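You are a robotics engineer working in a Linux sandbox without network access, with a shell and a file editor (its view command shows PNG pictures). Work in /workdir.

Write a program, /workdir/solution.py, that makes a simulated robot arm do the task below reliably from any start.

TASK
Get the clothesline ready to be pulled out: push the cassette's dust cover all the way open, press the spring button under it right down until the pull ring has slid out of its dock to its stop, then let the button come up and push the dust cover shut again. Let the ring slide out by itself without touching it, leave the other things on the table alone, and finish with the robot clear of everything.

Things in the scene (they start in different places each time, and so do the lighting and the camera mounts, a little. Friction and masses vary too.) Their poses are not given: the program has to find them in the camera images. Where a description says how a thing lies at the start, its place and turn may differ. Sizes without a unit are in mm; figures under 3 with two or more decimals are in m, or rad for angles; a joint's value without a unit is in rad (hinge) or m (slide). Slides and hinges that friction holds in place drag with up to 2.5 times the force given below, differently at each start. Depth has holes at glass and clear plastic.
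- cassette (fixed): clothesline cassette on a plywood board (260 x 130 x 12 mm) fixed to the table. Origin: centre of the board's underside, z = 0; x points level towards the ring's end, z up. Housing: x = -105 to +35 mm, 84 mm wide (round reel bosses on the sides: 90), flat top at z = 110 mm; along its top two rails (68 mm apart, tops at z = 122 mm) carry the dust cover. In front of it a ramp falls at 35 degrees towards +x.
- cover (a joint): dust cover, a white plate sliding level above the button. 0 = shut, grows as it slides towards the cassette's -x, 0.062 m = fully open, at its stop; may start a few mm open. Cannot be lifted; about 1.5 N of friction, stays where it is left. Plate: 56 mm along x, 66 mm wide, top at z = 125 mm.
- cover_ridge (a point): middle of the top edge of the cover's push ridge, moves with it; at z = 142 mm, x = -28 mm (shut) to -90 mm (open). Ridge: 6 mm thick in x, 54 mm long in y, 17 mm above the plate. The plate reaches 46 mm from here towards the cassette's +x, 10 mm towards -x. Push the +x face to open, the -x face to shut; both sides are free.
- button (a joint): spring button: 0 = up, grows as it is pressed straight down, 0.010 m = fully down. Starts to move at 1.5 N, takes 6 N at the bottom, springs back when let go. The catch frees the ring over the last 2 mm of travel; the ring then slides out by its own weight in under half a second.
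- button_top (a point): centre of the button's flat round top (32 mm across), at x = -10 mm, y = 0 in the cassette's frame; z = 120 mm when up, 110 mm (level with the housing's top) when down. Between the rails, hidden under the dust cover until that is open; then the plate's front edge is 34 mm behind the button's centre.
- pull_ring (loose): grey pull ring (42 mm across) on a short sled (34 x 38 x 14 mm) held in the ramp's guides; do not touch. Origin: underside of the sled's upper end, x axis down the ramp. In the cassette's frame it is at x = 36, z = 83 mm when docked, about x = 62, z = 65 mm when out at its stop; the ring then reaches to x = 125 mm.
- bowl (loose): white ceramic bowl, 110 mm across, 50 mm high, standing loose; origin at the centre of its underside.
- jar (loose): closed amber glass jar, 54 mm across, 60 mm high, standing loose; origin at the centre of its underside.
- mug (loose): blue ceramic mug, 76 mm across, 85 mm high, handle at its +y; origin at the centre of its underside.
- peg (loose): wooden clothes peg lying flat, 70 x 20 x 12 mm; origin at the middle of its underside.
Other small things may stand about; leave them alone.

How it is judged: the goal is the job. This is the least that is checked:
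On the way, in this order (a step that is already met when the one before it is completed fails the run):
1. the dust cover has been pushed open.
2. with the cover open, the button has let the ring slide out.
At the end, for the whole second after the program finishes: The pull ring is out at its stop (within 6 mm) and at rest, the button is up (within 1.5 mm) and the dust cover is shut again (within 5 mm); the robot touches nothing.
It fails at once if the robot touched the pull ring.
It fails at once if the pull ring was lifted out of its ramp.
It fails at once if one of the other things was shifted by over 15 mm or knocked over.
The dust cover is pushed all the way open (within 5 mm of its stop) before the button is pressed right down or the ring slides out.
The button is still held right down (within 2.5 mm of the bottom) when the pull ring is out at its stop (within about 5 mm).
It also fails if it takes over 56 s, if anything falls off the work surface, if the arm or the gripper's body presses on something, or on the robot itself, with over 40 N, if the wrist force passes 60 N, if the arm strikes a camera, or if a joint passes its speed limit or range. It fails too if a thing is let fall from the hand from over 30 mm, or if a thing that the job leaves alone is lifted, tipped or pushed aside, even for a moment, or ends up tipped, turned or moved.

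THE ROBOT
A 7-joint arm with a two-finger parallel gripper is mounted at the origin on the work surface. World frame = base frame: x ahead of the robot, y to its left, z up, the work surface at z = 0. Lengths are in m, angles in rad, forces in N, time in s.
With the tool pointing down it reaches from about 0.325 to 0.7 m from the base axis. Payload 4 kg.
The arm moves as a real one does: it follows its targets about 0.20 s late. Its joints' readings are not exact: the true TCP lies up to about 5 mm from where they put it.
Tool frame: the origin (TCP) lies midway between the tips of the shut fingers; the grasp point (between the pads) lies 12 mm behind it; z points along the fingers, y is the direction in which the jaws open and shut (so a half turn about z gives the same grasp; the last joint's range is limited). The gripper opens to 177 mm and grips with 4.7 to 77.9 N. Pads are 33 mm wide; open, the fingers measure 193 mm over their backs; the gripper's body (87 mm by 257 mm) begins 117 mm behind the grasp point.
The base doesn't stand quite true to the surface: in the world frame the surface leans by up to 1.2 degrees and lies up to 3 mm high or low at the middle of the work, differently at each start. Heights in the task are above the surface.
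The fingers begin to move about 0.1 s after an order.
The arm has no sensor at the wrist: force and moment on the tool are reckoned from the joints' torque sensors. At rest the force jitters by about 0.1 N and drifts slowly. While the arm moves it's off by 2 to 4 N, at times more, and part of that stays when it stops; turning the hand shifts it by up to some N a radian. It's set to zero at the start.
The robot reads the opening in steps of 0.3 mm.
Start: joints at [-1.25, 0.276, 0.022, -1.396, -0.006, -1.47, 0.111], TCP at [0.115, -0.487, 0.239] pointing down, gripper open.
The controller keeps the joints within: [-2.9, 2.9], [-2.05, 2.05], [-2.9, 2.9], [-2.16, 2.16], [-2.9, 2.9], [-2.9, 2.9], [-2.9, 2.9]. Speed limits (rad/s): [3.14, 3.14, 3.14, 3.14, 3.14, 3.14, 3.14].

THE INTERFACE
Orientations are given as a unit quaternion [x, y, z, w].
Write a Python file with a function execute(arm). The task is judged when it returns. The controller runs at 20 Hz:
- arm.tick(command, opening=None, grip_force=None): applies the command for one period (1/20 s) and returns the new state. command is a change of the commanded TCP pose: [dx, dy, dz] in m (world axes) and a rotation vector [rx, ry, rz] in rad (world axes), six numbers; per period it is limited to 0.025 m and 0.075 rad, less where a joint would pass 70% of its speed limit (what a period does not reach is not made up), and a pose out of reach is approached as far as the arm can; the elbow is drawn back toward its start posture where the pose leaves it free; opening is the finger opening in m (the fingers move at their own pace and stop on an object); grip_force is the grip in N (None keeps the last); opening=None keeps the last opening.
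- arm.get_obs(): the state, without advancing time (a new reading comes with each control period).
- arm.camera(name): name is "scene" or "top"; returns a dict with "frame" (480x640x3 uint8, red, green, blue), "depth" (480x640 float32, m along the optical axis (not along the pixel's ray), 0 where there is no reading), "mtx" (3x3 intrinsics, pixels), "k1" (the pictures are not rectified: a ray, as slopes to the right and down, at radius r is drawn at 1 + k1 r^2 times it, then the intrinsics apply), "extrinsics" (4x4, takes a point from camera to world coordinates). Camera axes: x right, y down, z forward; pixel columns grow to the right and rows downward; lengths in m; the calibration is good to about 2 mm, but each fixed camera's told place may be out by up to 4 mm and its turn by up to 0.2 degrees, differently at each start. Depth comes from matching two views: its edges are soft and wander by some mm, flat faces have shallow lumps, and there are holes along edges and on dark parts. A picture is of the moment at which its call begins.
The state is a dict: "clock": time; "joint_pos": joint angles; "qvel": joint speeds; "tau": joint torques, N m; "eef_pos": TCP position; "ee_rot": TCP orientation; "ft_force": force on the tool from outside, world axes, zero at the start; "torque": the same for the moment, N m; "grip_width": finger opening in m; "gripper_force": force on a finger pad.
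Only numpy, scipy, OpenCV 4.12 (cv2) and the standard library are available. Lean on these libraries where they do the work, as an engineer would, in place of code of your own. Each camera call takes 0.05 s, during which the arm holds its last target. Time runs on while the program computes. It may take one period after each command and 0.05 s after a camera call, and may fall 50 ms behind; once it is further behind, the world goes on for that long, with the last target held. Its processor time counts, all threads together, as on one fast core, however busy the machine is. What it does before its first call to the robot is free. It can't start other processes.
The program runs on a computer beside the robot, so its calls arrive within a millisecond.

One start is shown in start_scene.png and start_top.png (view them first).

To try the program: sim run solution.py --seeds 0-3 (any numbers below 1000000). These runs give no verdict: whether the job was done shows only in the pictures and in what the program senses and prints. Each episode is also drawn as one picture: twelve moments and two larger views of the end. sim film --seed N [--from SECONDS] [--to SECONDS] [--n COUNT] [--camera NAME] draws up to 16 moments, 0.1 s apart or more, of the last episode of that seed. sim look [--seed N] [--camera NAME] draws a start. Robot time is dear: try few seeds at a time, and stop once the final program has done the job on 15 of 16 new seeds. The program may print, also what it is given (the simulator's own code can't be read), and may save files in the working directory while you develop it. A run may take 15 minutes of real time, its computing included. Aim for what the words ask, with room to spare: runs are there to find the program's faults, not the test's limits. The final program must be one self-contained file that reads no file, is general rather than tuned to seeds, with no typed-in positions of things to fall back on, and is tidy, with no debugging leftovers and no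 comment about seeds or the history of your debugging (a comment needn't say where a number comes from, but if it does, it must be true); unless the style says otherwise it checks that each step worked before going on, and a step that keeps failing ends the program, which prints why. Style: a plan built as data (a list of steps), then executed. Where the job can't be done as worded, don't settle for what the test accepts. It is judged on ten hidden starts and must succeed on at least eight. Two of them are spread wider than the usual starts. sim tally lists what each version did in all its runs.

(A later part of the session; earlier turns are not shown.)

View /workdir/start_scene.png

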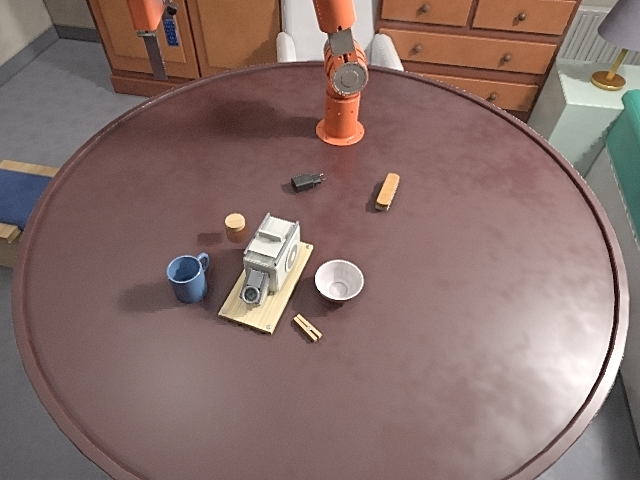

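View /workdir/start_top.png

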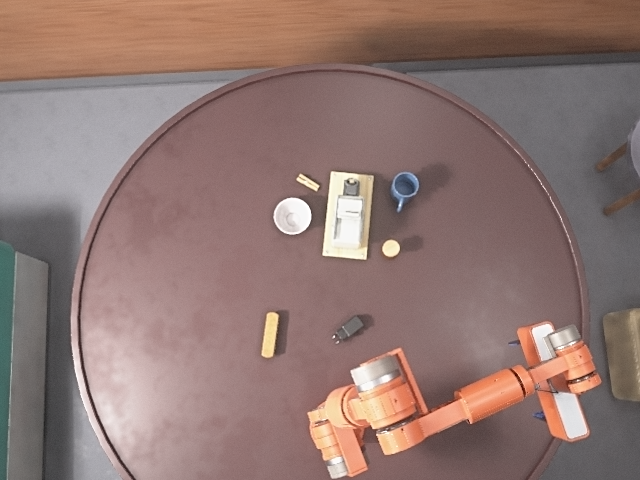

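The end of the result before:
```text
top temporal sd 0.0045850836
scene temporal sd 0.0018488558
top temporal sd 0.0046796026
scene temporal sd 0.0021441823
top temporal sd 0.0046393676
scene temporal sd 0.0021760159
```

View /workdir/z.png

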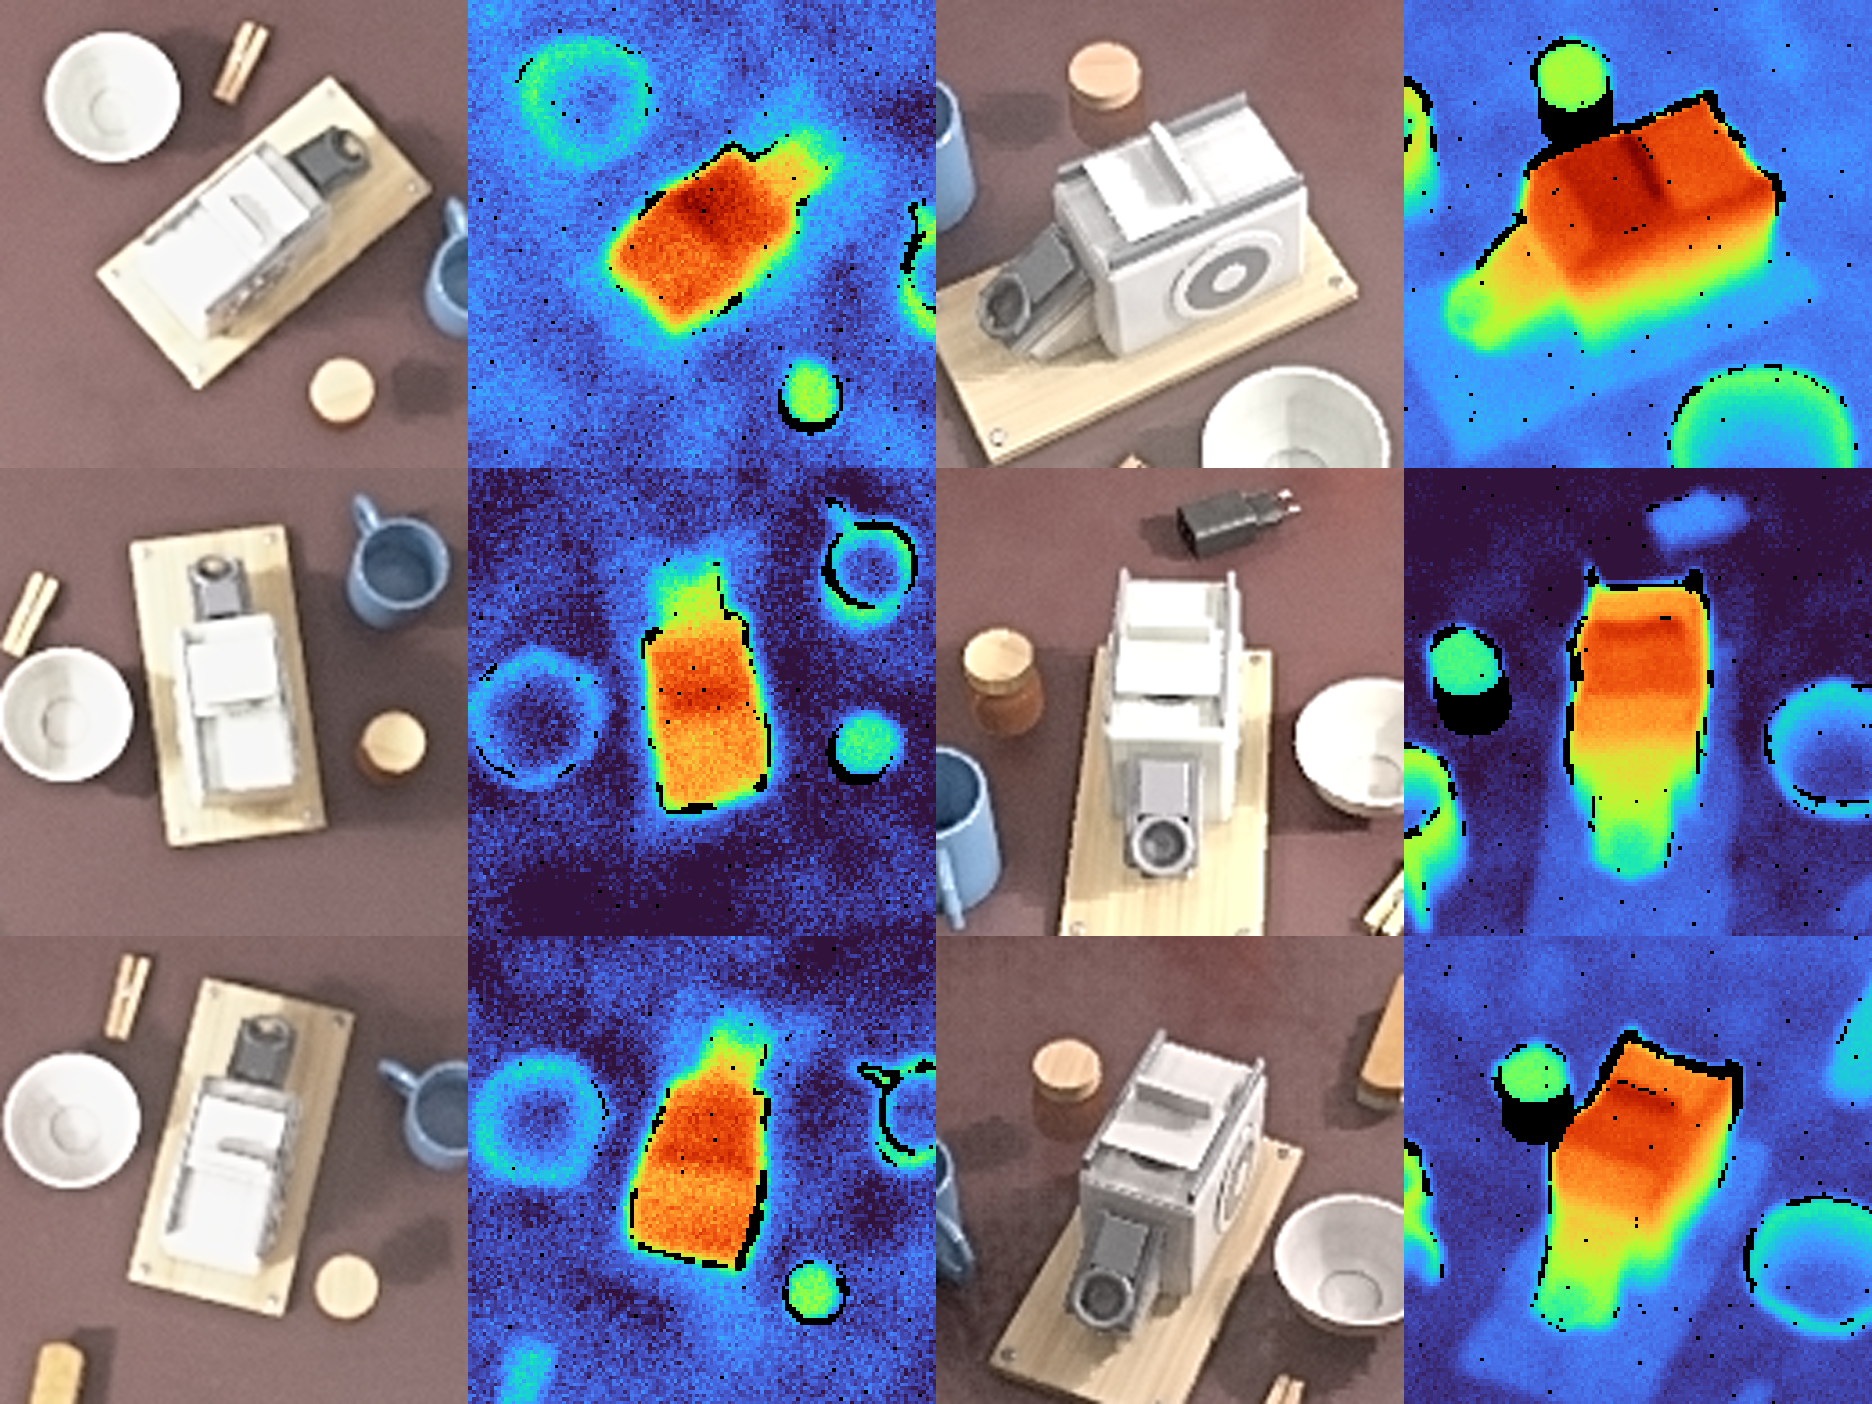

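```bash
cd /workdir; cat > per.py <<'E'
import cv2
import numpy as np
from scipy.optimize import least_squares
from scipy.spatial.transform import Rotation

def point_cloud(shots):
    cam = shots[0]
    depths = np.array([s["depth"] for s in shots])
    count = (depths > 0).sum(0)
    v, u = np.nonzero(2 * count > len(shots))
    depth = depths.sum(0)[v, u] / count[v, u]
    pixels = np.stack([u, v], 1).astype(np.float32)[:, None]
    rays = cv2.undistortPoints(pixels, cam["mtx"], np.array([cam["k1"], 0, 0, 0]))[:, 0]
    local = np.column_stack([rays, np.ones(len(rays))]) * depth[:, None]
    return local @ cam["extrinsics"][:3, :3].T + cam["extrinsics"][:3, 3]

def fit_surface(points):
    near = points[abs(points[:, 2]) < 0.03][::10]
    design = np.column_stack([near[:, :2], np.ones(len(near))])
    return least_squares(lambda p: design @ p - near[:, 2], np.zeros(3), jac=lambda p: design, loss="cauchy", f_scale=0.003).x

BOXES = np.array([
 [[-.130,-.065,0],[.130,.065,.012]],
 [[-.105,-.042,.0],[.035,.042,.110]],
 [[-.105,.034,.1],[.035,.040,.122]],
 [[-.105,-.040,.1],[.035,-.034,.122]],
 [[-.038,-.033,.11],[.018,.033,.125]],
 [[-.031,-.027,.12],[-.025,.027,.142]]])
def sdf(p):
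    q = abs(p[:,None]-BOXES.mean(1))-(BOXES[:,1]-BOXES[:,0])/2
    return (np.linalg.norm(np.maximum(q,0),axis=2)+np.minimum(q.max(2),0)).min(1)
def frame(plane,x,y,yaw,dz=0):
    z=np.array([-plane[0],-plane[1],1]);z/=np.linalg.norm(z)
    ya=np.cross(z,[np.cos(yaw),np.sin(yaw),0]);ya/=np.linalg.norm(ya)
    return np.array([x,y,plane@[x,y,1]+dz]),np.column_stack([np.cross(ya,z),ya,z])
def coarse(pts,h):
    top=pts[(h>.1)&(h<.15),:2]
    cell=.005
    ij=np.round((top-top.min(0))/cell).astype(int)
    g=np.zeros(ij.max(0)+1,np.uint8);g[ij[:,0],ij[:,1]]=1
    n,lab,st,_=cv2.connectedComponentsWithStats(g)
    k=1+np.argmax(st[1:,4]);top=top[lab[ij[:,0],ij[:,1]]==k]
    c,(w,l),a=cv2.minAreaRect(top.astype(np.float32))
    yaw=np.radians(a)+(np.pi/2 if l>w else 0)
    ax=np.array([np.cos(yaw),np.sin(yaw)]);r=pts[:,:2]-c
    al=r@ax;ac=r@[-ax[1],ax[0]]
    m=(abs(ac)<.02)&(abs(al)>.08)&(abs(al)<.12)&(h>.05)&(h<.105)
    if np.median(al[m])<0: yaw+=np.pi;ax=-ax
    return np.r_[c+.035*ax,yaw],(w,l),(al[m]>0).sum(),(al[m]<0).sum()
def refine(pts,plane,g):
    p=np.r_[g,0]
    for _ in range(2):
        o,R=frame(plane,*p);l=(pts-o)@R
        s=pts[(l[:,0]>-.12)&(l[:,0]<.05)&(abs(l[:,1])<.055)&(l[:,2]>.03)&(l[:,2]<.15)&~((l[:,0]>.025)&(abs(l[:,1])<.028)&(l[:,2]<.105))]
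        def res(p):
            o,R=frame(plane,*p);return sdf((s-o)@R)
        r=least_squares(res,p,loss='cauchy',f_scale=.002,x_scale=[1,1,15,1],ftol=1e-4);p=r.x
    return p,np.median(abs(r.fun)),len(s)
E
cat > t1.py <<'E'
from per import *
import pickle,glob,time
np.set_printoptions(precision=1,suppress=True,linewidth=150)
def proj(c,P):
    T=c['extrinsics'];q=(P-T[:3,3])@T[:3,:3];x=q[:,:2]/q[:,2:];x=x*(1+c['k1']*(x**2).sum(1,keepdims=True));return x*c['mtx'][0,0]+c['mtx'][:2,2]
ims=[]
for f in sorted(glob.glob('data/c*.pkl')):
    d=pickle.load(open(f,'rb'));out={}
    for n in('scene','top'):
        t=time.time()
        P=point_cloud(d[n]);r=np.hypot(P[:,0],P[:,1]);P=P[(r>.22)&(r<.85)&(P[:,0]>.22)&(abs(P[:,1])<.45)]
        pl=fit_surface(P);h=P[:,2]-P[:,:2]@pl[:2]-pl[2]
        g,*info=coarse(P,h);p,e,k=refine(P,pl,g);out[n]=p
        o,R=frame(pl,*p)
        print(f[5:8],n[:3],pl*1e3,g*[1e3,1e3,57.3],p*[1e3,1e3,57.3,1e3],'oz %.1f'%(o[2]*1e3),'%.1f'%(e*1e3),k,np.array(info[0])*1e3,info[1:],'%.2f'%(time.time()-t))
        c=d[n][0];u,v=proj(c,(o+[0,0,.05])[None])[0].astype(int);S=4
        im=cv2.resize(c['frame'][v-58:v+58,u-58:u+58,::-1],None,fx=S,fy=S,interpolation=cv2.INTER_CUBIC)
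        for b in BOXES:
            q=np.array([[b[i,0],b[j,1],b[1,2]] for i,j in((0,0),(0,1),(1,1),(1,0))])@R.T+o
            cv2.polylines(im,[np.round((proj(c,q)-[u-58,v-58]+.5)*S-.5).astype(np.int32)],True,(0,0,255),1)
        ims.append(im)
    print('   diff',(out['scene']-out['top'])*[1e3,1e3,57.3,1e3])
cv2.imwrite('z.png',np.vstack([np.hstack(ims[i:i+4]) for i in range(0,12,4)]))
E
python3 t1.py
```

View /workdir/z.png

```text
c00 sce [-3.  13.8 14.9] [637.6 -50.3 309.5] [637.6 -43.2 308.5  -1.4] oz 11.1 1.2 3072 [ 93.6 139.7] [np.int64(0), np.int64(263)] 0.31
c00 top [ 2.8 10.7  9.5] [639.8 -46.4 310.4] [640.2 -46.5 309.7  -4.4] oz 6.4 2.5 1664 [ 82.1 128.2] [np.int64(0), np.int64(137)] 0.14
   diff [-2.5  3.4 -1.2  3. ]
c01 sce [ 22.5   4.5 -16.6] [541.2 -39.3  11. ] [540.  -40.7   9.7  -0.4] oz -5.1 1.4 1659 [136.8  82.3] [np.int64(384), np.int64(4)] 0.18
c01 top [ 22.1   0.3 -16.8] [538.9 -45.8   8.5] [539.5 -46.    8.7  -2.3] oz -7.2 2.5 1585 [139.2  79.7] [np.int64(146), np.int64(0)] 0.13
   diff [0.5 5.4 1.  1.9]
c02 sce [-12.1  -1.9   9.2] [632.1 116.1 318.6] [628.1 118.1 314.6  -0.2] oz 1.2 1.3 2827 [ 91.6 140.2] [np.int64(0), np.int64(437)] 0.23
c02 top [-10.6  -2.2   8.3] [631.1 113.2 318. ] [630.5 112.2 318.6   1.6] oz 3.0 2.3 1571 [ 83.1 131.7] [np.int64(0), np.int64(136)] 0.14
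   diff [-2.4  5.8 -4.1 -1.7]
c03 sce [-15.2   1.8   5.2] [602.4 128.8  47.4] [599.5 125.2  48.7  -0.7] oz -4.4 1.2 2875 [138.8  90.4] [np.int64(365), np.int64(2)] 0.26
c03 top [-19.    4.3   7.1] [598.1 137.7  44. ] [595.9 135.8  44.2   0.4] oz -3.3 2.5 1638 [140.4  84.7] [np.int64(120), np.int64(0)] 0.14
   diff [  3.5 -10.7   4.5  -1.1]
c04 sce [ 4.9 18.  -7.1] [555.7 -34.2 319.4] [556.3 -27.1 317.7  -0.3] oz -5.2 1.6 2553 [ 94.5 136.4] [np.int64(1), np.int64(288)] 0.24
c04 top [ 9.  14.   0.4] [560.6 -40.1 316.1] [567.9 -33.8 323.8  -0.2] oz 4.8 2.6 1579 [ 81.6 140.6] [np.int64(0), np.int64(116)] 0.17
   diff [-11.6   6.7  -6.1  -0.1]
c05 sce [-1.8 16.4  0.8] [554.1 215.1 338. ] [553.8 217.1 337.3   0.2] oz 3.5 1.4 2105 [ 83.8 143.7] [np.int64(1), np.int64(441)] 0.17
c05 top [-2.5 21.4  5.8] [550.7 213.8 337.2] [551.4 218.1 337.5  -3.1] oz 6.0 2.1 1641 [ 77.7 135.2] [np.int64(0), np.int64(130)] 0.16
   diff [ 2.4 -1.1 -0.2  3.3]
c06 sce [ 8.2 17.7 -5.3] [590.  257.6 331.1] [588.7 260.4 330.8   0.4] oz 4.5 1.1 2520 [ 83.8 143.7] [np.int64(7), np.int64(484)] 0.17
c06 top [12.9 15.1 -9.2] [597.4 251.7 334.6] [594.7 254.2 334.    3.5] oz 5.8 2.1 1736 [ 89.2 148.1] [np.int64(0), np.int64(121)] 0.16
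   diff [-6.   6.2 -3.2 -3.2]
c07 sce [-12.7   3.2   7.2] [501.7  25.  346.6] [496.6  24.8 344.3  -1.6] oz -0.6 1.4 1920 [ 85.4 142.1] [np.int64(1), np.int64(373)] 0.21
c07 top [-13.2  -0.1   7. ] [506.   14.3 344.2] [499.8  19.7 348.2  -3.3] oz -2.9 2.3 1616 [ 83.9 146.5] [np.int64(0), np.int64(122)] 0.23
   diff [-3.1  5.1 -3.9  1.7]
c08 sce [-5.  -3.4  1.6] [553.6 170.4  28.7] [550.8 167.5  29.4  -1. ] oz -2.7 1.3 2339 [143.2  87.8] [np.int64(381), np.int64(4)] 0.24
c08 top [-7.7  0.6  3.8] [549.1 169.7  29.3] [548.4 167.6  27.5  -4.3] oz -4.6 2.0 1566 [136.7  73. ] [np.int64(124), np.int64(0)] 0.14
   diff [ 2.4 -0.1  1.9  3.3]
c09 sce [-11.8  -4.2   4.5] [ 528.9 -113.6   28. ] [ 524.8 -114.1   28.6    0.2] oz -1.1 1.5 1635 [141.5  80.6] [np.int64(399), np.int64(1)] 0.19
c09 top [-11.9  -7.2   5.6] [ 534.7 -113.8   27.7] [ 532.6 -114.4   29.1   -3.4] oz -3.3 2.4 1593 [130.1  81.4] [np.int64(149), np.int64(0)] 0.18
   diff [-7.8  0.4 -0.5  3.6]
c10 sce [ 6.1 -6.2 -5. ] [487.2  69.8 313.7] [487.   73.6 309.4  -0.8] oz -3.2 1.3 2595 [ 94.4 138.5] [np.int64(1), np.int64(283)] 0.18
c10 top [  4.3  -7.  -13.7] [480.7  73.7 314.9] [482.6  71.  311.7  -0.4] oz -12.5 2.1 1531 [ 78.6 137.3] [np.int64(0), np.int64(151)] 0.15
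   diff [ 4.4  2.6 -2.3 -0.4]
c11 sce [-9.8  8.3  8.7] [586.7 -92.4 322.6] [585.  -85.4 321.6  -0.9] oz 1.4 1.5 2729 [ 96.6 138.4] [np.int64(0), np.int64(265)] 0.29
c11 top [-14.7   8.4  15.8] [585.1 -98.6 324.1] [580.8 -94.6 322.7  -3.6] oz 3.0 2.2 1614 [ 81.7 138. ] [np.int64(0), np.int64(129)] 0.17
   diff [ 4.2  9.1 -1.   2.7]
```

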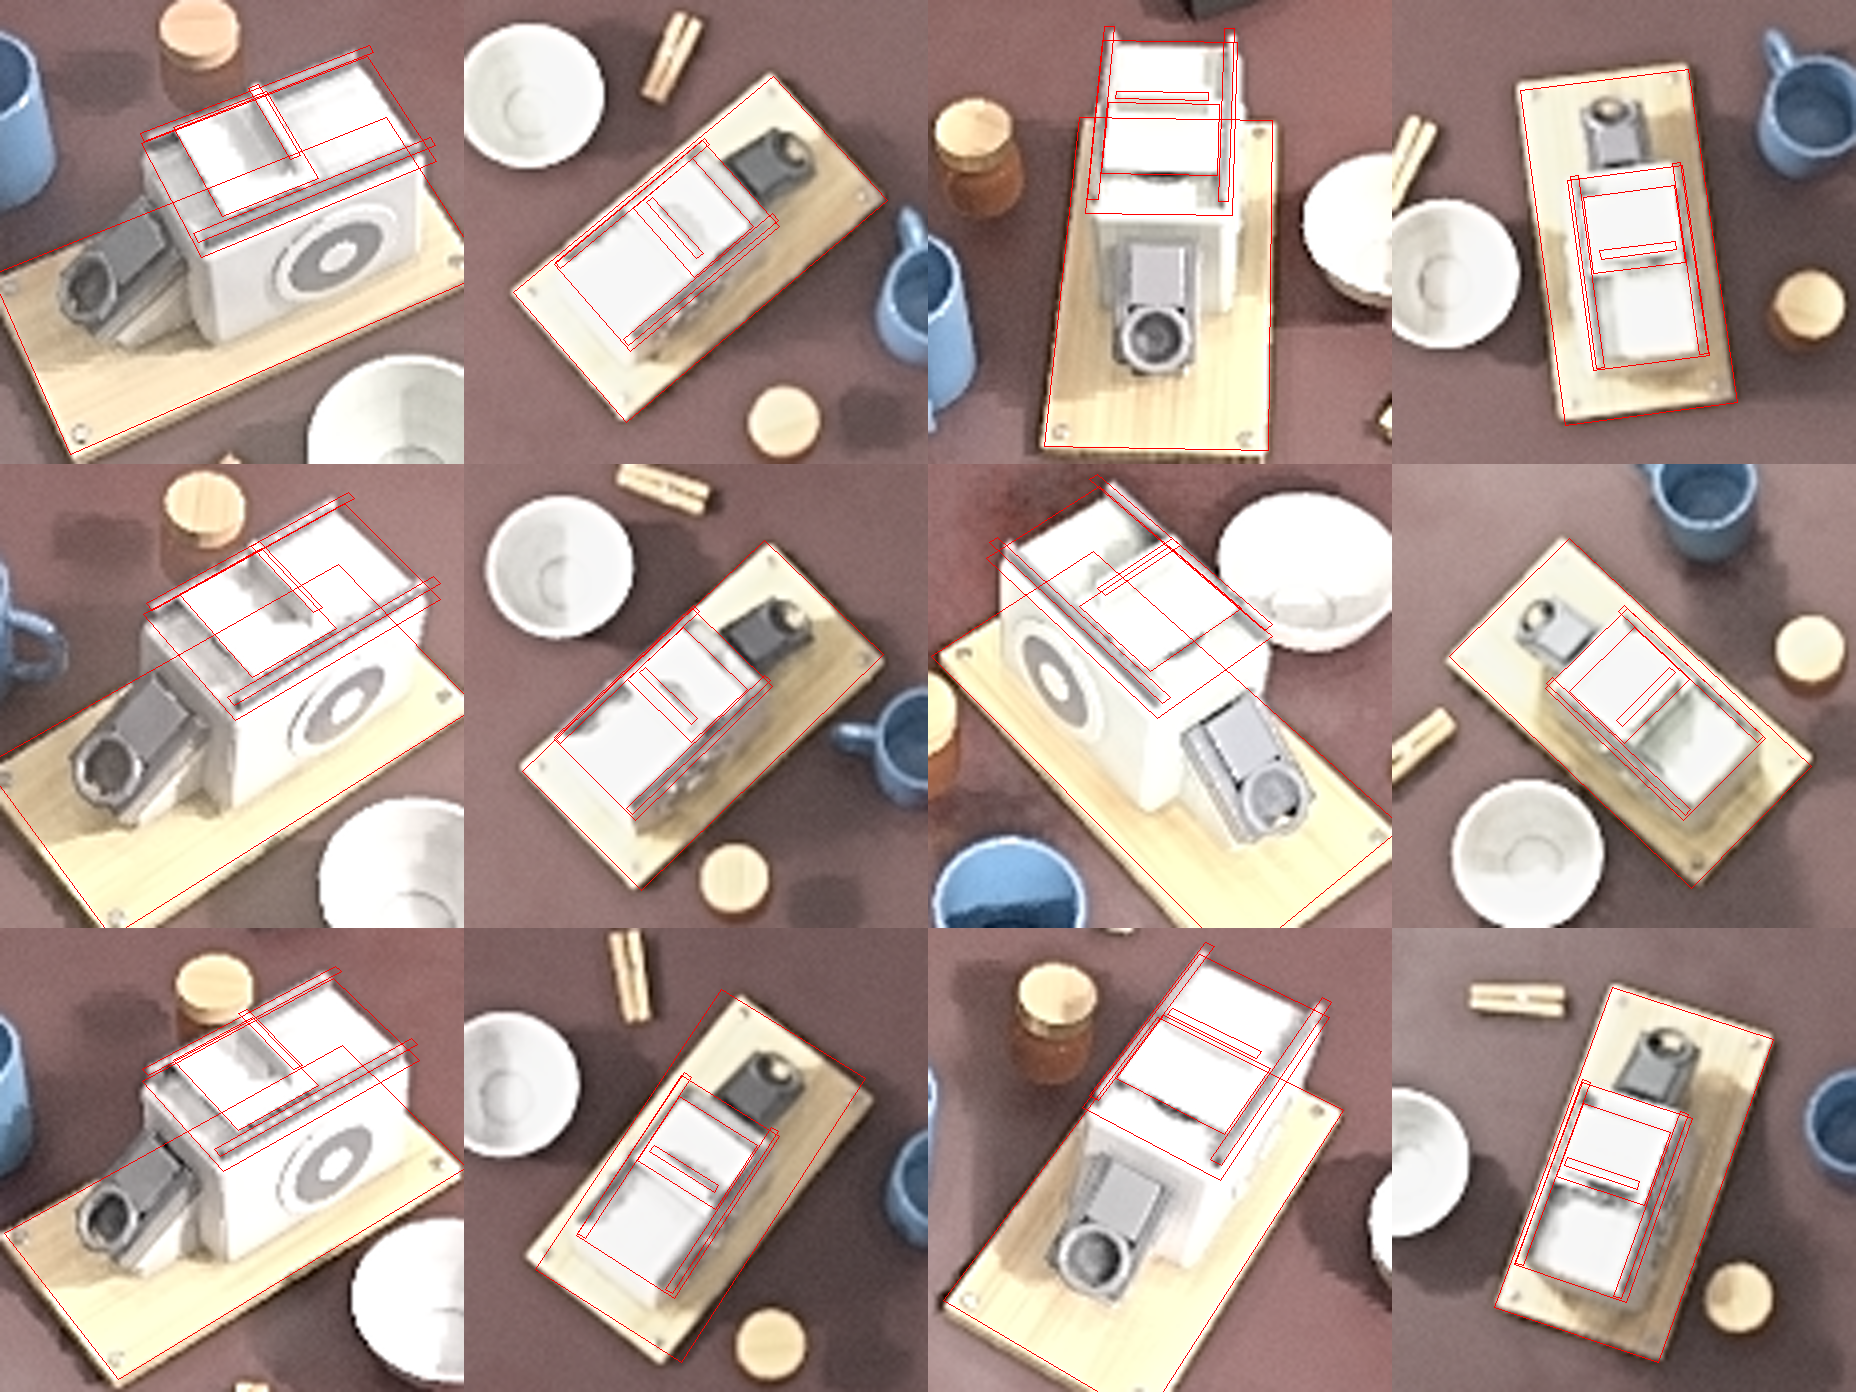

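```bash
cd /workdir; cat >> per.py <<'E'
from scipy.ndimage import map_coordinates, gaussian_filter1d
def proj(c,P):
    T=c['extrinsics'];q=(P-T[:3,3])@T[:3,:3];x=q[...,:2]/q[...,2:];x=x*(1+c['k1']*(x**2).sum(-1,keepdims=True));return x*c['mtx'][0,0]+c['mtx'][:2,2]
def outline(shots,plane,p):
    cam=shots[0]
    im=np.mean([s['frame'] for s in shots],0,dtype=np.float32)
    wood=(im[...,1]-im[...,2])/(im.mean(2)+20)*2+np.log(im[...,1]+20)*.35
    half=np.array([.13,.065]);rim=[];nor=[]
    for ax in(0,1):
        for sg in(-1,1):
            for t in np.arange(-half[1-ax]+.008,half[1-ax]-.007,.004):
                q=np.zeros(3);q[ax]=sg*half[ax];q[1-ax]=t;rim.append(q);nor.append(np.eye(3)[ax]*sg)
    rim=np.array(rim);nor=np.array(nor)
    for reach in(.02,.008):
        o,R=frame(plane,*p);eye=(cam['extrinsics'][:3,3]-o)@R
        rim[:,2]=np.where(((eye-rim)*nor).sum(1)>0,0,.012)
        ray=rim[:,None]+(eye-rim)[:,None]*np.linspace(0.0,.15/eye[2],16)[:,None]
        seen=~((ray[...,0]>-.113)&(ray[...,0]<.045)&(abs(ray[...,1])<.053)&(ray[...,2]<.135)|(ray[...,0]>0)&(ray[...,0]<.12)&(abs(ray[...,1])<.032)&(ray[...,2]<.12-.6*(ray[...,0]-.035))).any(1)
        a,n=rim[seen],nor[seen]
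        s=np.arange(-reach,reach,.0005)
        W=(a[:,None]+n[:,None]*s[:,None])@R.T+o
        uv=proj(cam,W)
        prof=map_coordinates(wood,[uv[...,1],uv[...,0]],order=1)
        k=gaussian_filter1d(prof,3,axis=1,order=1,mode='nearest').argmin(1)
        E=W[np.arange(len(k)),k]
        def res(p):
            o,R=frame(plane,*p);return (((E-o)@R-a)*n).sum(1)
        r=least_squares(res,p,loss='cauchy',f_scale=.0015,x_scale=[1,1,10]);p=r.x
    return p,(abs(r.fun)<.003).mean(),len(a),E
E
cat > t2.py <<'E'
from per import *
import pickle,glob,time
np.set_printoptions(precision=1,suppress=True,linewidth=150)
ims=[]
for f in sorted(glob.glob('data/c*.pkl')):
    d=pickle.load(open(f,'rb'));out={}
    for n in('scene','top'):
        t=time.time()
        P=point_cloud(d[n]);r=np.hypot(P[:,0],P[:,1]);P=P[(r>.22)&(r<.85)&(P[:,0]>.22)&(abs(P[:,1])<.45)]
        pl=fit_surface(P);h=P[:,2]-P[:,:2]@pl[:2]-pl[2]
        g,*info=coarse(P,h);p,e,k,E=outline(d[n],pl,g);out[n]=p
        o,R=frame(pl,*p)
        print(f[5:8],n[:3],g*[1e3,1e3,57.3],p*[1e3,1e3,57.3],'oz %.1f'%(o[2]*1e3),'%.2f'%e,k,'%.2f'%(time.time()-t))
        c=d[n][0];u,v=proj(c,(o+[0,0,.05])[None])[0].astype(int);S=3.4
        im=cv2.resize(c['frame'][v-68:v+68,u-68:u+68,::-1],None,fx=S,fy=S,interpolation=cv2.INTER_CUBIC)
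        for b in BOXES:
            q=np.array([[b[i,0],b[j,1],b[1,2]] for i,j in((0,0),(0,1),(1,1),(1,0))])@R.T+o
            cv2.polylines(im,[np.round((proj(c,q)-[u-68,v-68]+.5)*S-.5).astype(np.int32)],True,(0,0,255),1)
        for q in np.round((proj(c,E)-[u-68,v-68]+.5)*S-.5).astype(int): cv2.circle(im,tuple(q.tolist()),1,(255,0,0),-1)
        ims.append(im)
    print('   diff',(out['scene']-out['top'])*[1e3,1e3,57.3])
cv2.imwrite('z.png',np.vstack([np.hstack(ims[i:i+4]) for i in range(4,16,4)]))
E
python3 t2.py
```

View /workdir/z.png

```text
c00 sce [637.6 -50.3 309.5] [638.5 -45.4 310.1] oz 12.4 0.99 101 0.10
c00 top [639.8 -46.4 310.4] [640.7 -44.9 310.1] oz 10.8 1.00 121 0.07
   diff [-2.2 -0.5 -0. ]
c01 sce [541.2 -39.3  11. ] [540.4 -39.3   7.2] oz -4.7 0.90 127 0.08
c01 top [538.9 -45.8   8.5] [543.1 -44.9   8.2] oz -4.8 0.66 166 0.08
   diff [-2.8  5.6 -1. ]
c02 sce [632.1 116.1 318.6] [630.9 115.3 316.8] oz 1.3 0.99 107 0.07
c02 top [631.1 113.2 318. ] [628.5 111.9 316.7] oz 1.4 0.80 122 0.10
   diff [2.4 3.4 0.1]
c03 sce [602.4 128.8  47.4] [602.5 127.8  46.6] oz -3.7 1.00 103 0.07
c03 top [598.1 137.7  44. ] [595.2 137.   45.9] oz -3.7 0.78 122 0.08
   diff [ 7.3 -9.1  0.7]
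c04 sce [555.7 -34.2 319.4] [558.7 -30.  317.6] oz -4.9 1.00 102 0.07
c04 top [560.6 -40.1 316.1] [563.9 -34.  318. ] oz 5.0 0.85 123 0.08
   diff [-5.2  4.  -0.4]
c05 sce [554.1 215.1 338. ] [554.5 218.1 337.6] oz 3.3 1.00 121 0.07
c05 top [550.7 213.8 337.2] [553.2 217.1 338. ] oz 9.0 1.00 122 0.07
   diff [ 1.2  1.  -0.4]
c06 sce [590.  257.6 331.1] [590.6 261.9 331.2] oz 4.2 1.00 121 0.07
c06 top [597.4 251.7 334.6] [593.8 258.1 332. ] oz 2.3 0.96 122 0.07
   diff [-3.3  3.8 -0.8]
c07 sce [501.7  25.  346.6] [498.8  25.1 347.1] oz 0.9 1.00 120 0.07
c07 top [506.   14.3 344.2] [497.8  22.5 347.3] oz 0.4 0.99 165 0.07
   diff [ 1.   2.6 -0.2]
c08 sce [553.6 170.4  28.7] [550.5 168.8  29.7] oz -1.7 1.00 111 0.07
c08 top [549.1 169.7  29.3] [546.8 169.2  29.2] oz -0.3 0.63 165 0.07
   diff [ 3.8 -0.4  0.5]
c09 sce [ 528.9 -113.6   28. ] [ 526.9 -114.6   28.8] oz -1.3 0.87 127 0.07
c09 top [ 534.7 -113.8   27.7] [ 531.2 -114.6   28.1] oz 0.1 0.80 123 0.07
   diff [-4.3  0.1  0.8]
c10 sce [487.2  69.8 313.7] [487.5  70.7 311.5] oz -2.4 1.00 102 0.07
c10 top [480.7  73.7 314.9] [482.2  71.7 311.9] oz -12.2 0.67 139 0.07
   diff [ 5.3 -1.  -0.4]
c11 sce [586.7 -92.4 322.6] [585.9 -87.4 323.8] oz 2.3 1.00 102 0.07
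c11 top [585.1 -98.6 324.1] [580.9 -91.4 323.8] oz 6.6 0.98 123 0.06
   diff [5.1 4.  0. ]
```

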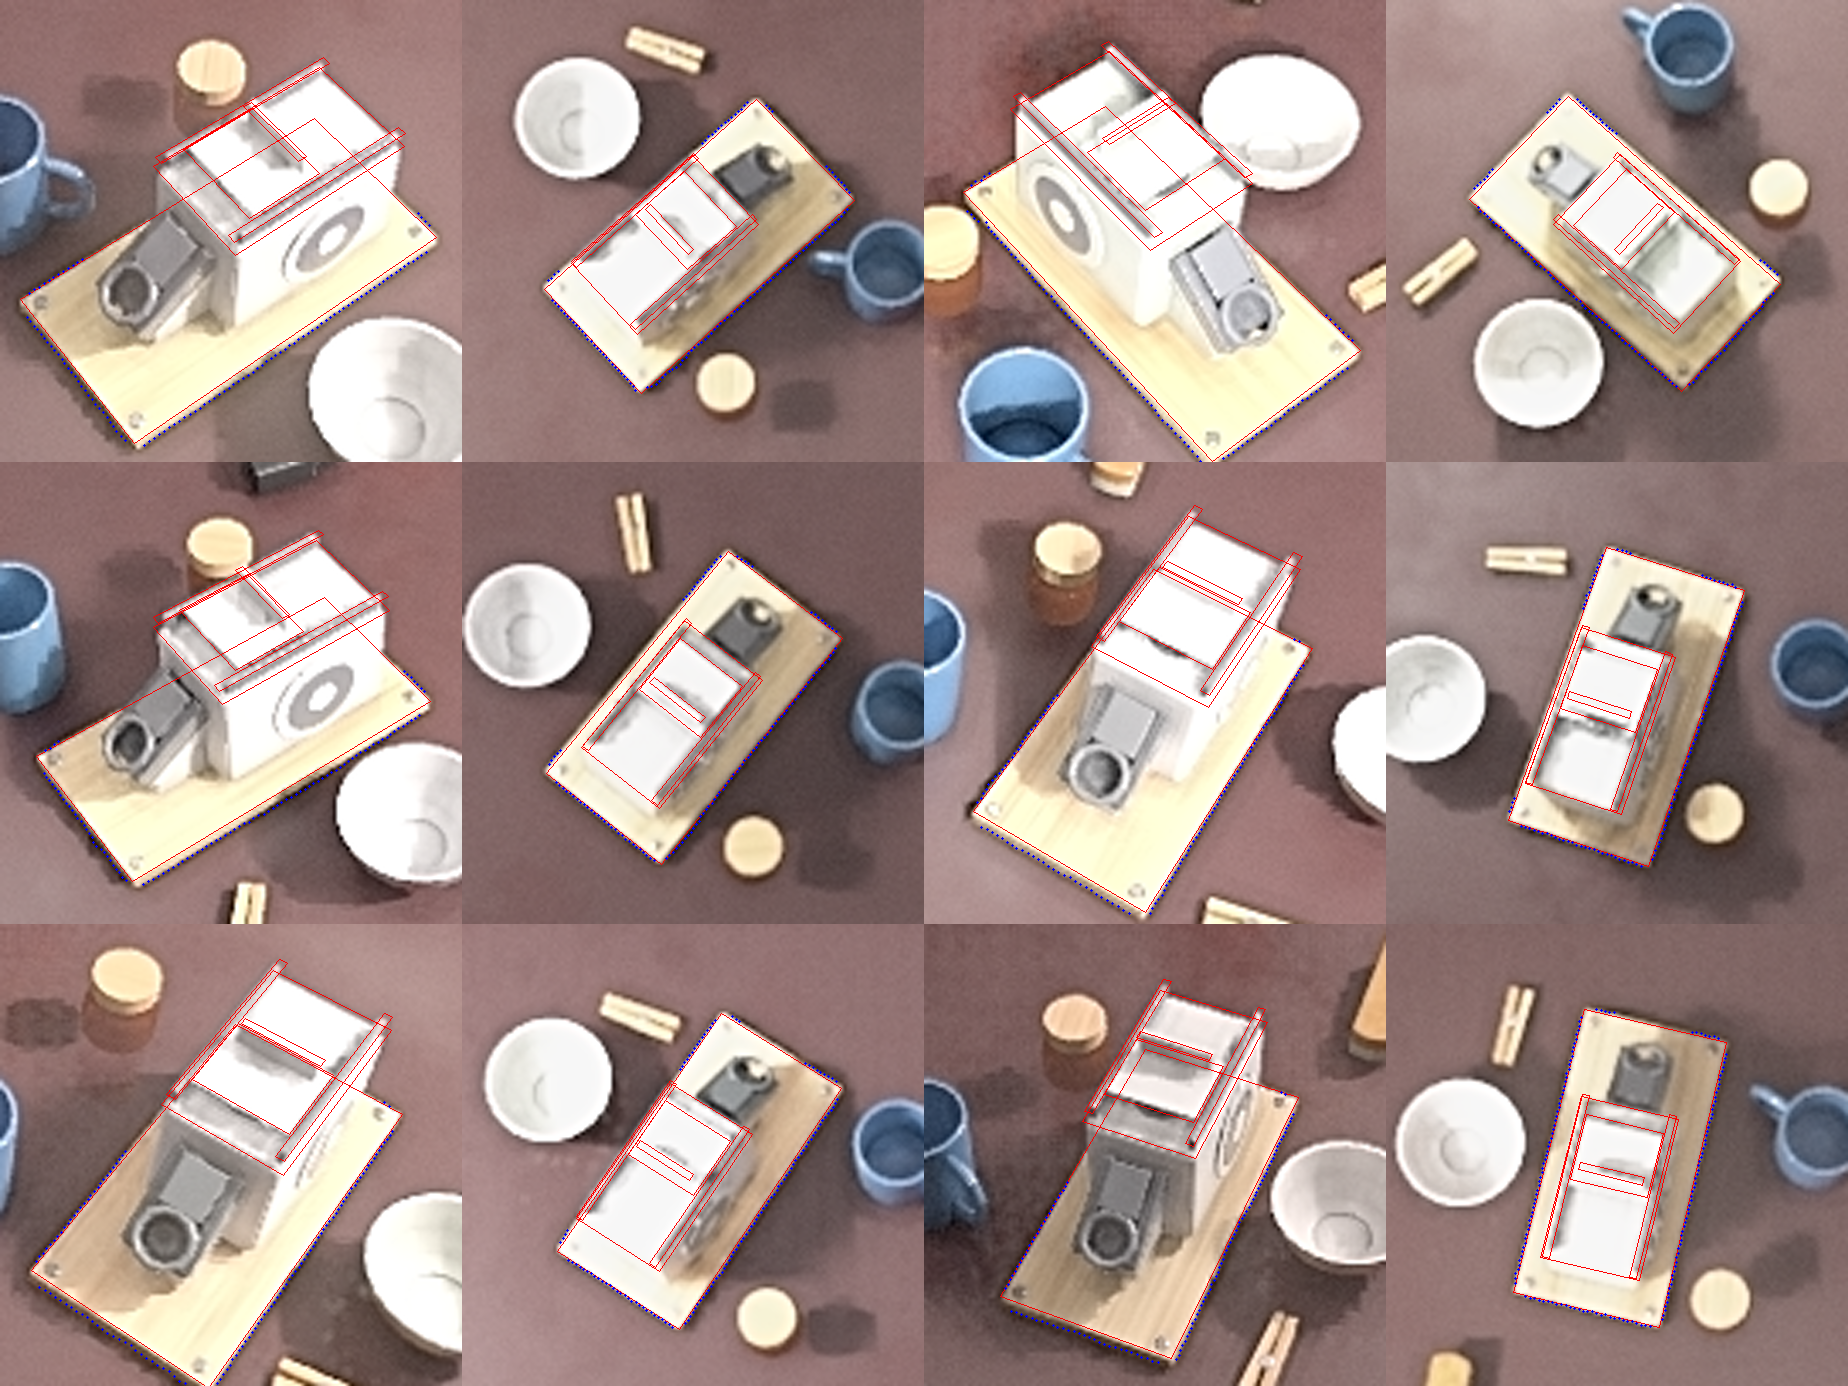

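```bash
cd /workdir; cp per.py ex.py; cat >> ex.py <<'E'
import pickle,os
def execute(arm):
    np.set_printoptions(precision=1,suppress=True,linewidth=150)
    est=[];shots={}
    for n in('scene','top'):
        sh=[arm.camera(n) for _ in range(4)];shots[n]=sh
        P=point_cloud(sh);r=np.hypot(P[:,0],P[:,1]);P=P[(r>.22)&(r<.85)&(P[:,0]>.22)&(abs(P[:,1])<.45)]
        pl=fit_surface(P);h=P[:,2]-P[:,:2]@pl[:2]-pl[2]
        g,*info=coarse(P,h);p,e,k,E=outline(sh,pl,g);est.append(np.r_[pl,p])
    e=.6*est[0]+.4*est[1];o,R=frame(e[:3],*e[3:])
    s=arm.get_obs();cmd=s['eef_pos'].copy();rot=Rotation.from_quat(s['ee_rot'])
    log=[];pics={'start':shots}
    def tick(p,r=None,tag=''):
        nonlocal cmd,rot,s
        dr=np.zeros(3) if r is None else (r*rot.inv()).as_rotvec()
        s=arm.tick(np.r_[p-cmd,dr],opening=0.,grip_force=40);cmd=p.copy()
        if r is not None: rot=r
        log.append((tag,s['clock'],(cmd-o)@R*1e3,(s['eef_pos']-o)@R*1e3,s['ft_force']@R,s['torque']@R,s['grip_width']))
    def move(l,T,r=None,tag='mv'):
        p0=cmd.copy();p1=o+R@l;r0=rot;N=int(T*20)
        for i in range(1,N+1):
            u=i/N;u=u*u*(3-2*u)
            tick(p0+(p1-p0)*u,None if r is None else Rotation.from_rotvec((r*r0.inv()).as_rotvec()*u)*r0,tag)
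        wait(10)
    def wait(n):
        for _ in range(n):tick(cmd,tag='wait')
    def push(d,v,F,L,tag):
        d=R@d;f0=s['ft_force'].copy()
        for i in range(int(L/v*20)):
            tick(cmd+d*v/20,tag=tag)
            if -(s['ft_force']-f0)@d>F:break
        wait(10)
    def loc():return (cmd-o)@R
    def snap(k):pics[k]={n:[arm.camera(n) for _ in range(3)] for n in('scene','top')}
    move([.008,0,.22],3.5,Rotation.from_matrix(R@np.diag([1,-1,-1])))
    move([.008,0,.145],1.2);snap('over')
    push([0,0,-1],.012,7,.035,'touch');z=((s['eef_pos']-o)@R)[2]
    move([.008,0,z+.006],.5)
    push([-1,0,0],.02,12,.095,'open');x=((s['eef_pos']-o)@R)[0]
    move([x+.0605,0,z+.006],1.2);snap('open')
    push([0,0,-1],.012,14,.03,'press');wait(10);snap('pressed')
    move([x+.0605,0,z+.035],1)
    move([x-.047,0,z+.035],1.2)
    move([x-.047,0,z+.006],1)
    push([1,0,0],.02,12,.085,'shut')
    move(loc()-[.008,0,0],.5);move(loc()+[0,0,.1],1);snap('end')
    print(o,e,x,z)
    pickle.dump(dict(log=log,pics=pics,o=o,R=R),open('/workdir/data/ex.pkl','wb'))
E
sim run ex.py --seeds 0; ls pics; python3 -c "
import pickle,numpy as np
np.set_printoptions(precision=1,suppress=True,linewidth=150,floatmode='fixed')
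L=pickle.load(open('data/ex.pkl','rb'))['log']
for i,l in enumerate(L):
  if i>65 and (i%2==0): print(l[0],'%.2f'%l[1],*l[2:5],'%.4f'%l[6])
"
```

```text
seed 0: stopped at 33.15 s: the program stopped with an error, or used up its computing time (33.15 s)
  peaks (forces smoothed over 0.04 s; joint_speed as a share of its limit): {'wrist_N': 24.54, 'joint_speed': 0.15}
  printed:
    Traceback (most recent call last):
      File "/workdir/ex.py", line 135, in execute
        pickle.dump(dict(log=log,pics=pics,o=o,R=R),open('/workdir/data/ex.pkl','wb'))
        ~~~~~~~~~~~^^^^^^^^^^^^^^^^^^^^^^^^^^^^^^^^^^^^^^^^^^^^^^^^^^^^^^^^^^^^^^^^^^^
    OSError: [Errno 27] File too large
    [ 0.6 -0.   0. ] [-0.   0.   0.   0.6 -0.   5.4] -0.07157720044793559 0.11471177323303591
seed 0 drawn, picture: /workdir/pics/film_13_0.png
1 run
film_13_0.png
Traceback (most recent call last):
  File "<string>", line 4, in <module>
    L=pickle.load(open('data/ex.pkl','rb'))['log']
      ~~~~~~~~~~~^^^^^^^^^^^^^^^^^^^^^^^^^^
_pickle.UnpicklingError: pickle data was truncated
```

View /workdir/pics/film_13_0.png

```bash
cd /workdir; ls -la data; sim film --seed 0 --from 7 --to 30 --n 12 --camera scene
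```

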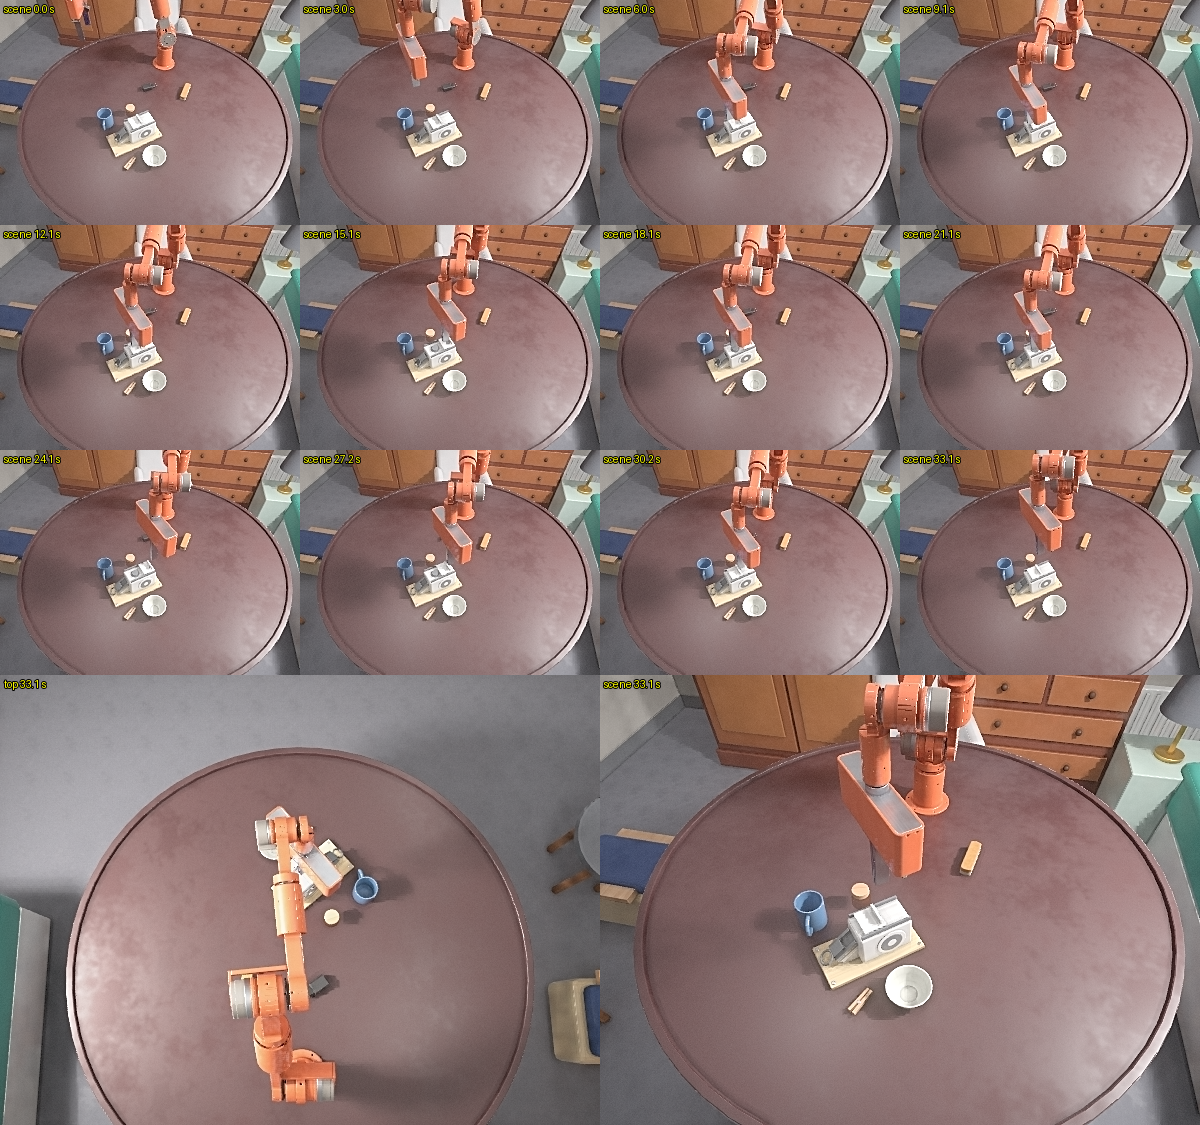

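```text
total 267192
drwxr-xr-x 2 agent agent     4096 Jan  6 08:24 .
drwxr-xr-x 4 agent agent     4096 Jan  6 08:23 ..
-rw-r--r-- 1 agent agent 17207112 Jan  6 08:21 c00_880.pkl
-rw-r--r-- 1 agent agent 17207112 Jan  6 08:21 c01_1230.pkl
-rw-r--r-- 1 agent agent 17207112 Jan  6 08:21 c02_1229.pkl
-rw-r--r-- 1 agent agent 17207112 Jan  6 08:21 c03_1225.pkl
-rw-r--r-- 1 agent agent 17207112 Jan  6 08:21 c04_1228.pkl
-rw-r--r-- 1 agent agent 17207112 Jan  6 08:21 c05_2523.pkl
-rw-r--r-- 1 agent agent 17207112 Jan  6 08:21 c06_2529.pkl
-rw-r--r-- 1 agent agent 17207112 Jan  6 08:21 c07_2526.pkl
-rw-r--r-- 1 agent agent 17207112 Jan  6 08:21 c08_2532.pkl
-rw-r--r-- 1 agent agent 17207112 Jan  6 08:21 c09_3820.pkl
-rw-r--r-- 1 agent agent 17207112 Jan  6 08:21 c10_3826.pkl
-rw-r--r-- 1 agent agent 17207112 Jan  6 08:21 c11_3823.pkl
-rw-r--r-- 1 agent agent 67108864 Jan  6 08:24 ex.pkl
picture: /workdir/pics/part_0_0.png
```

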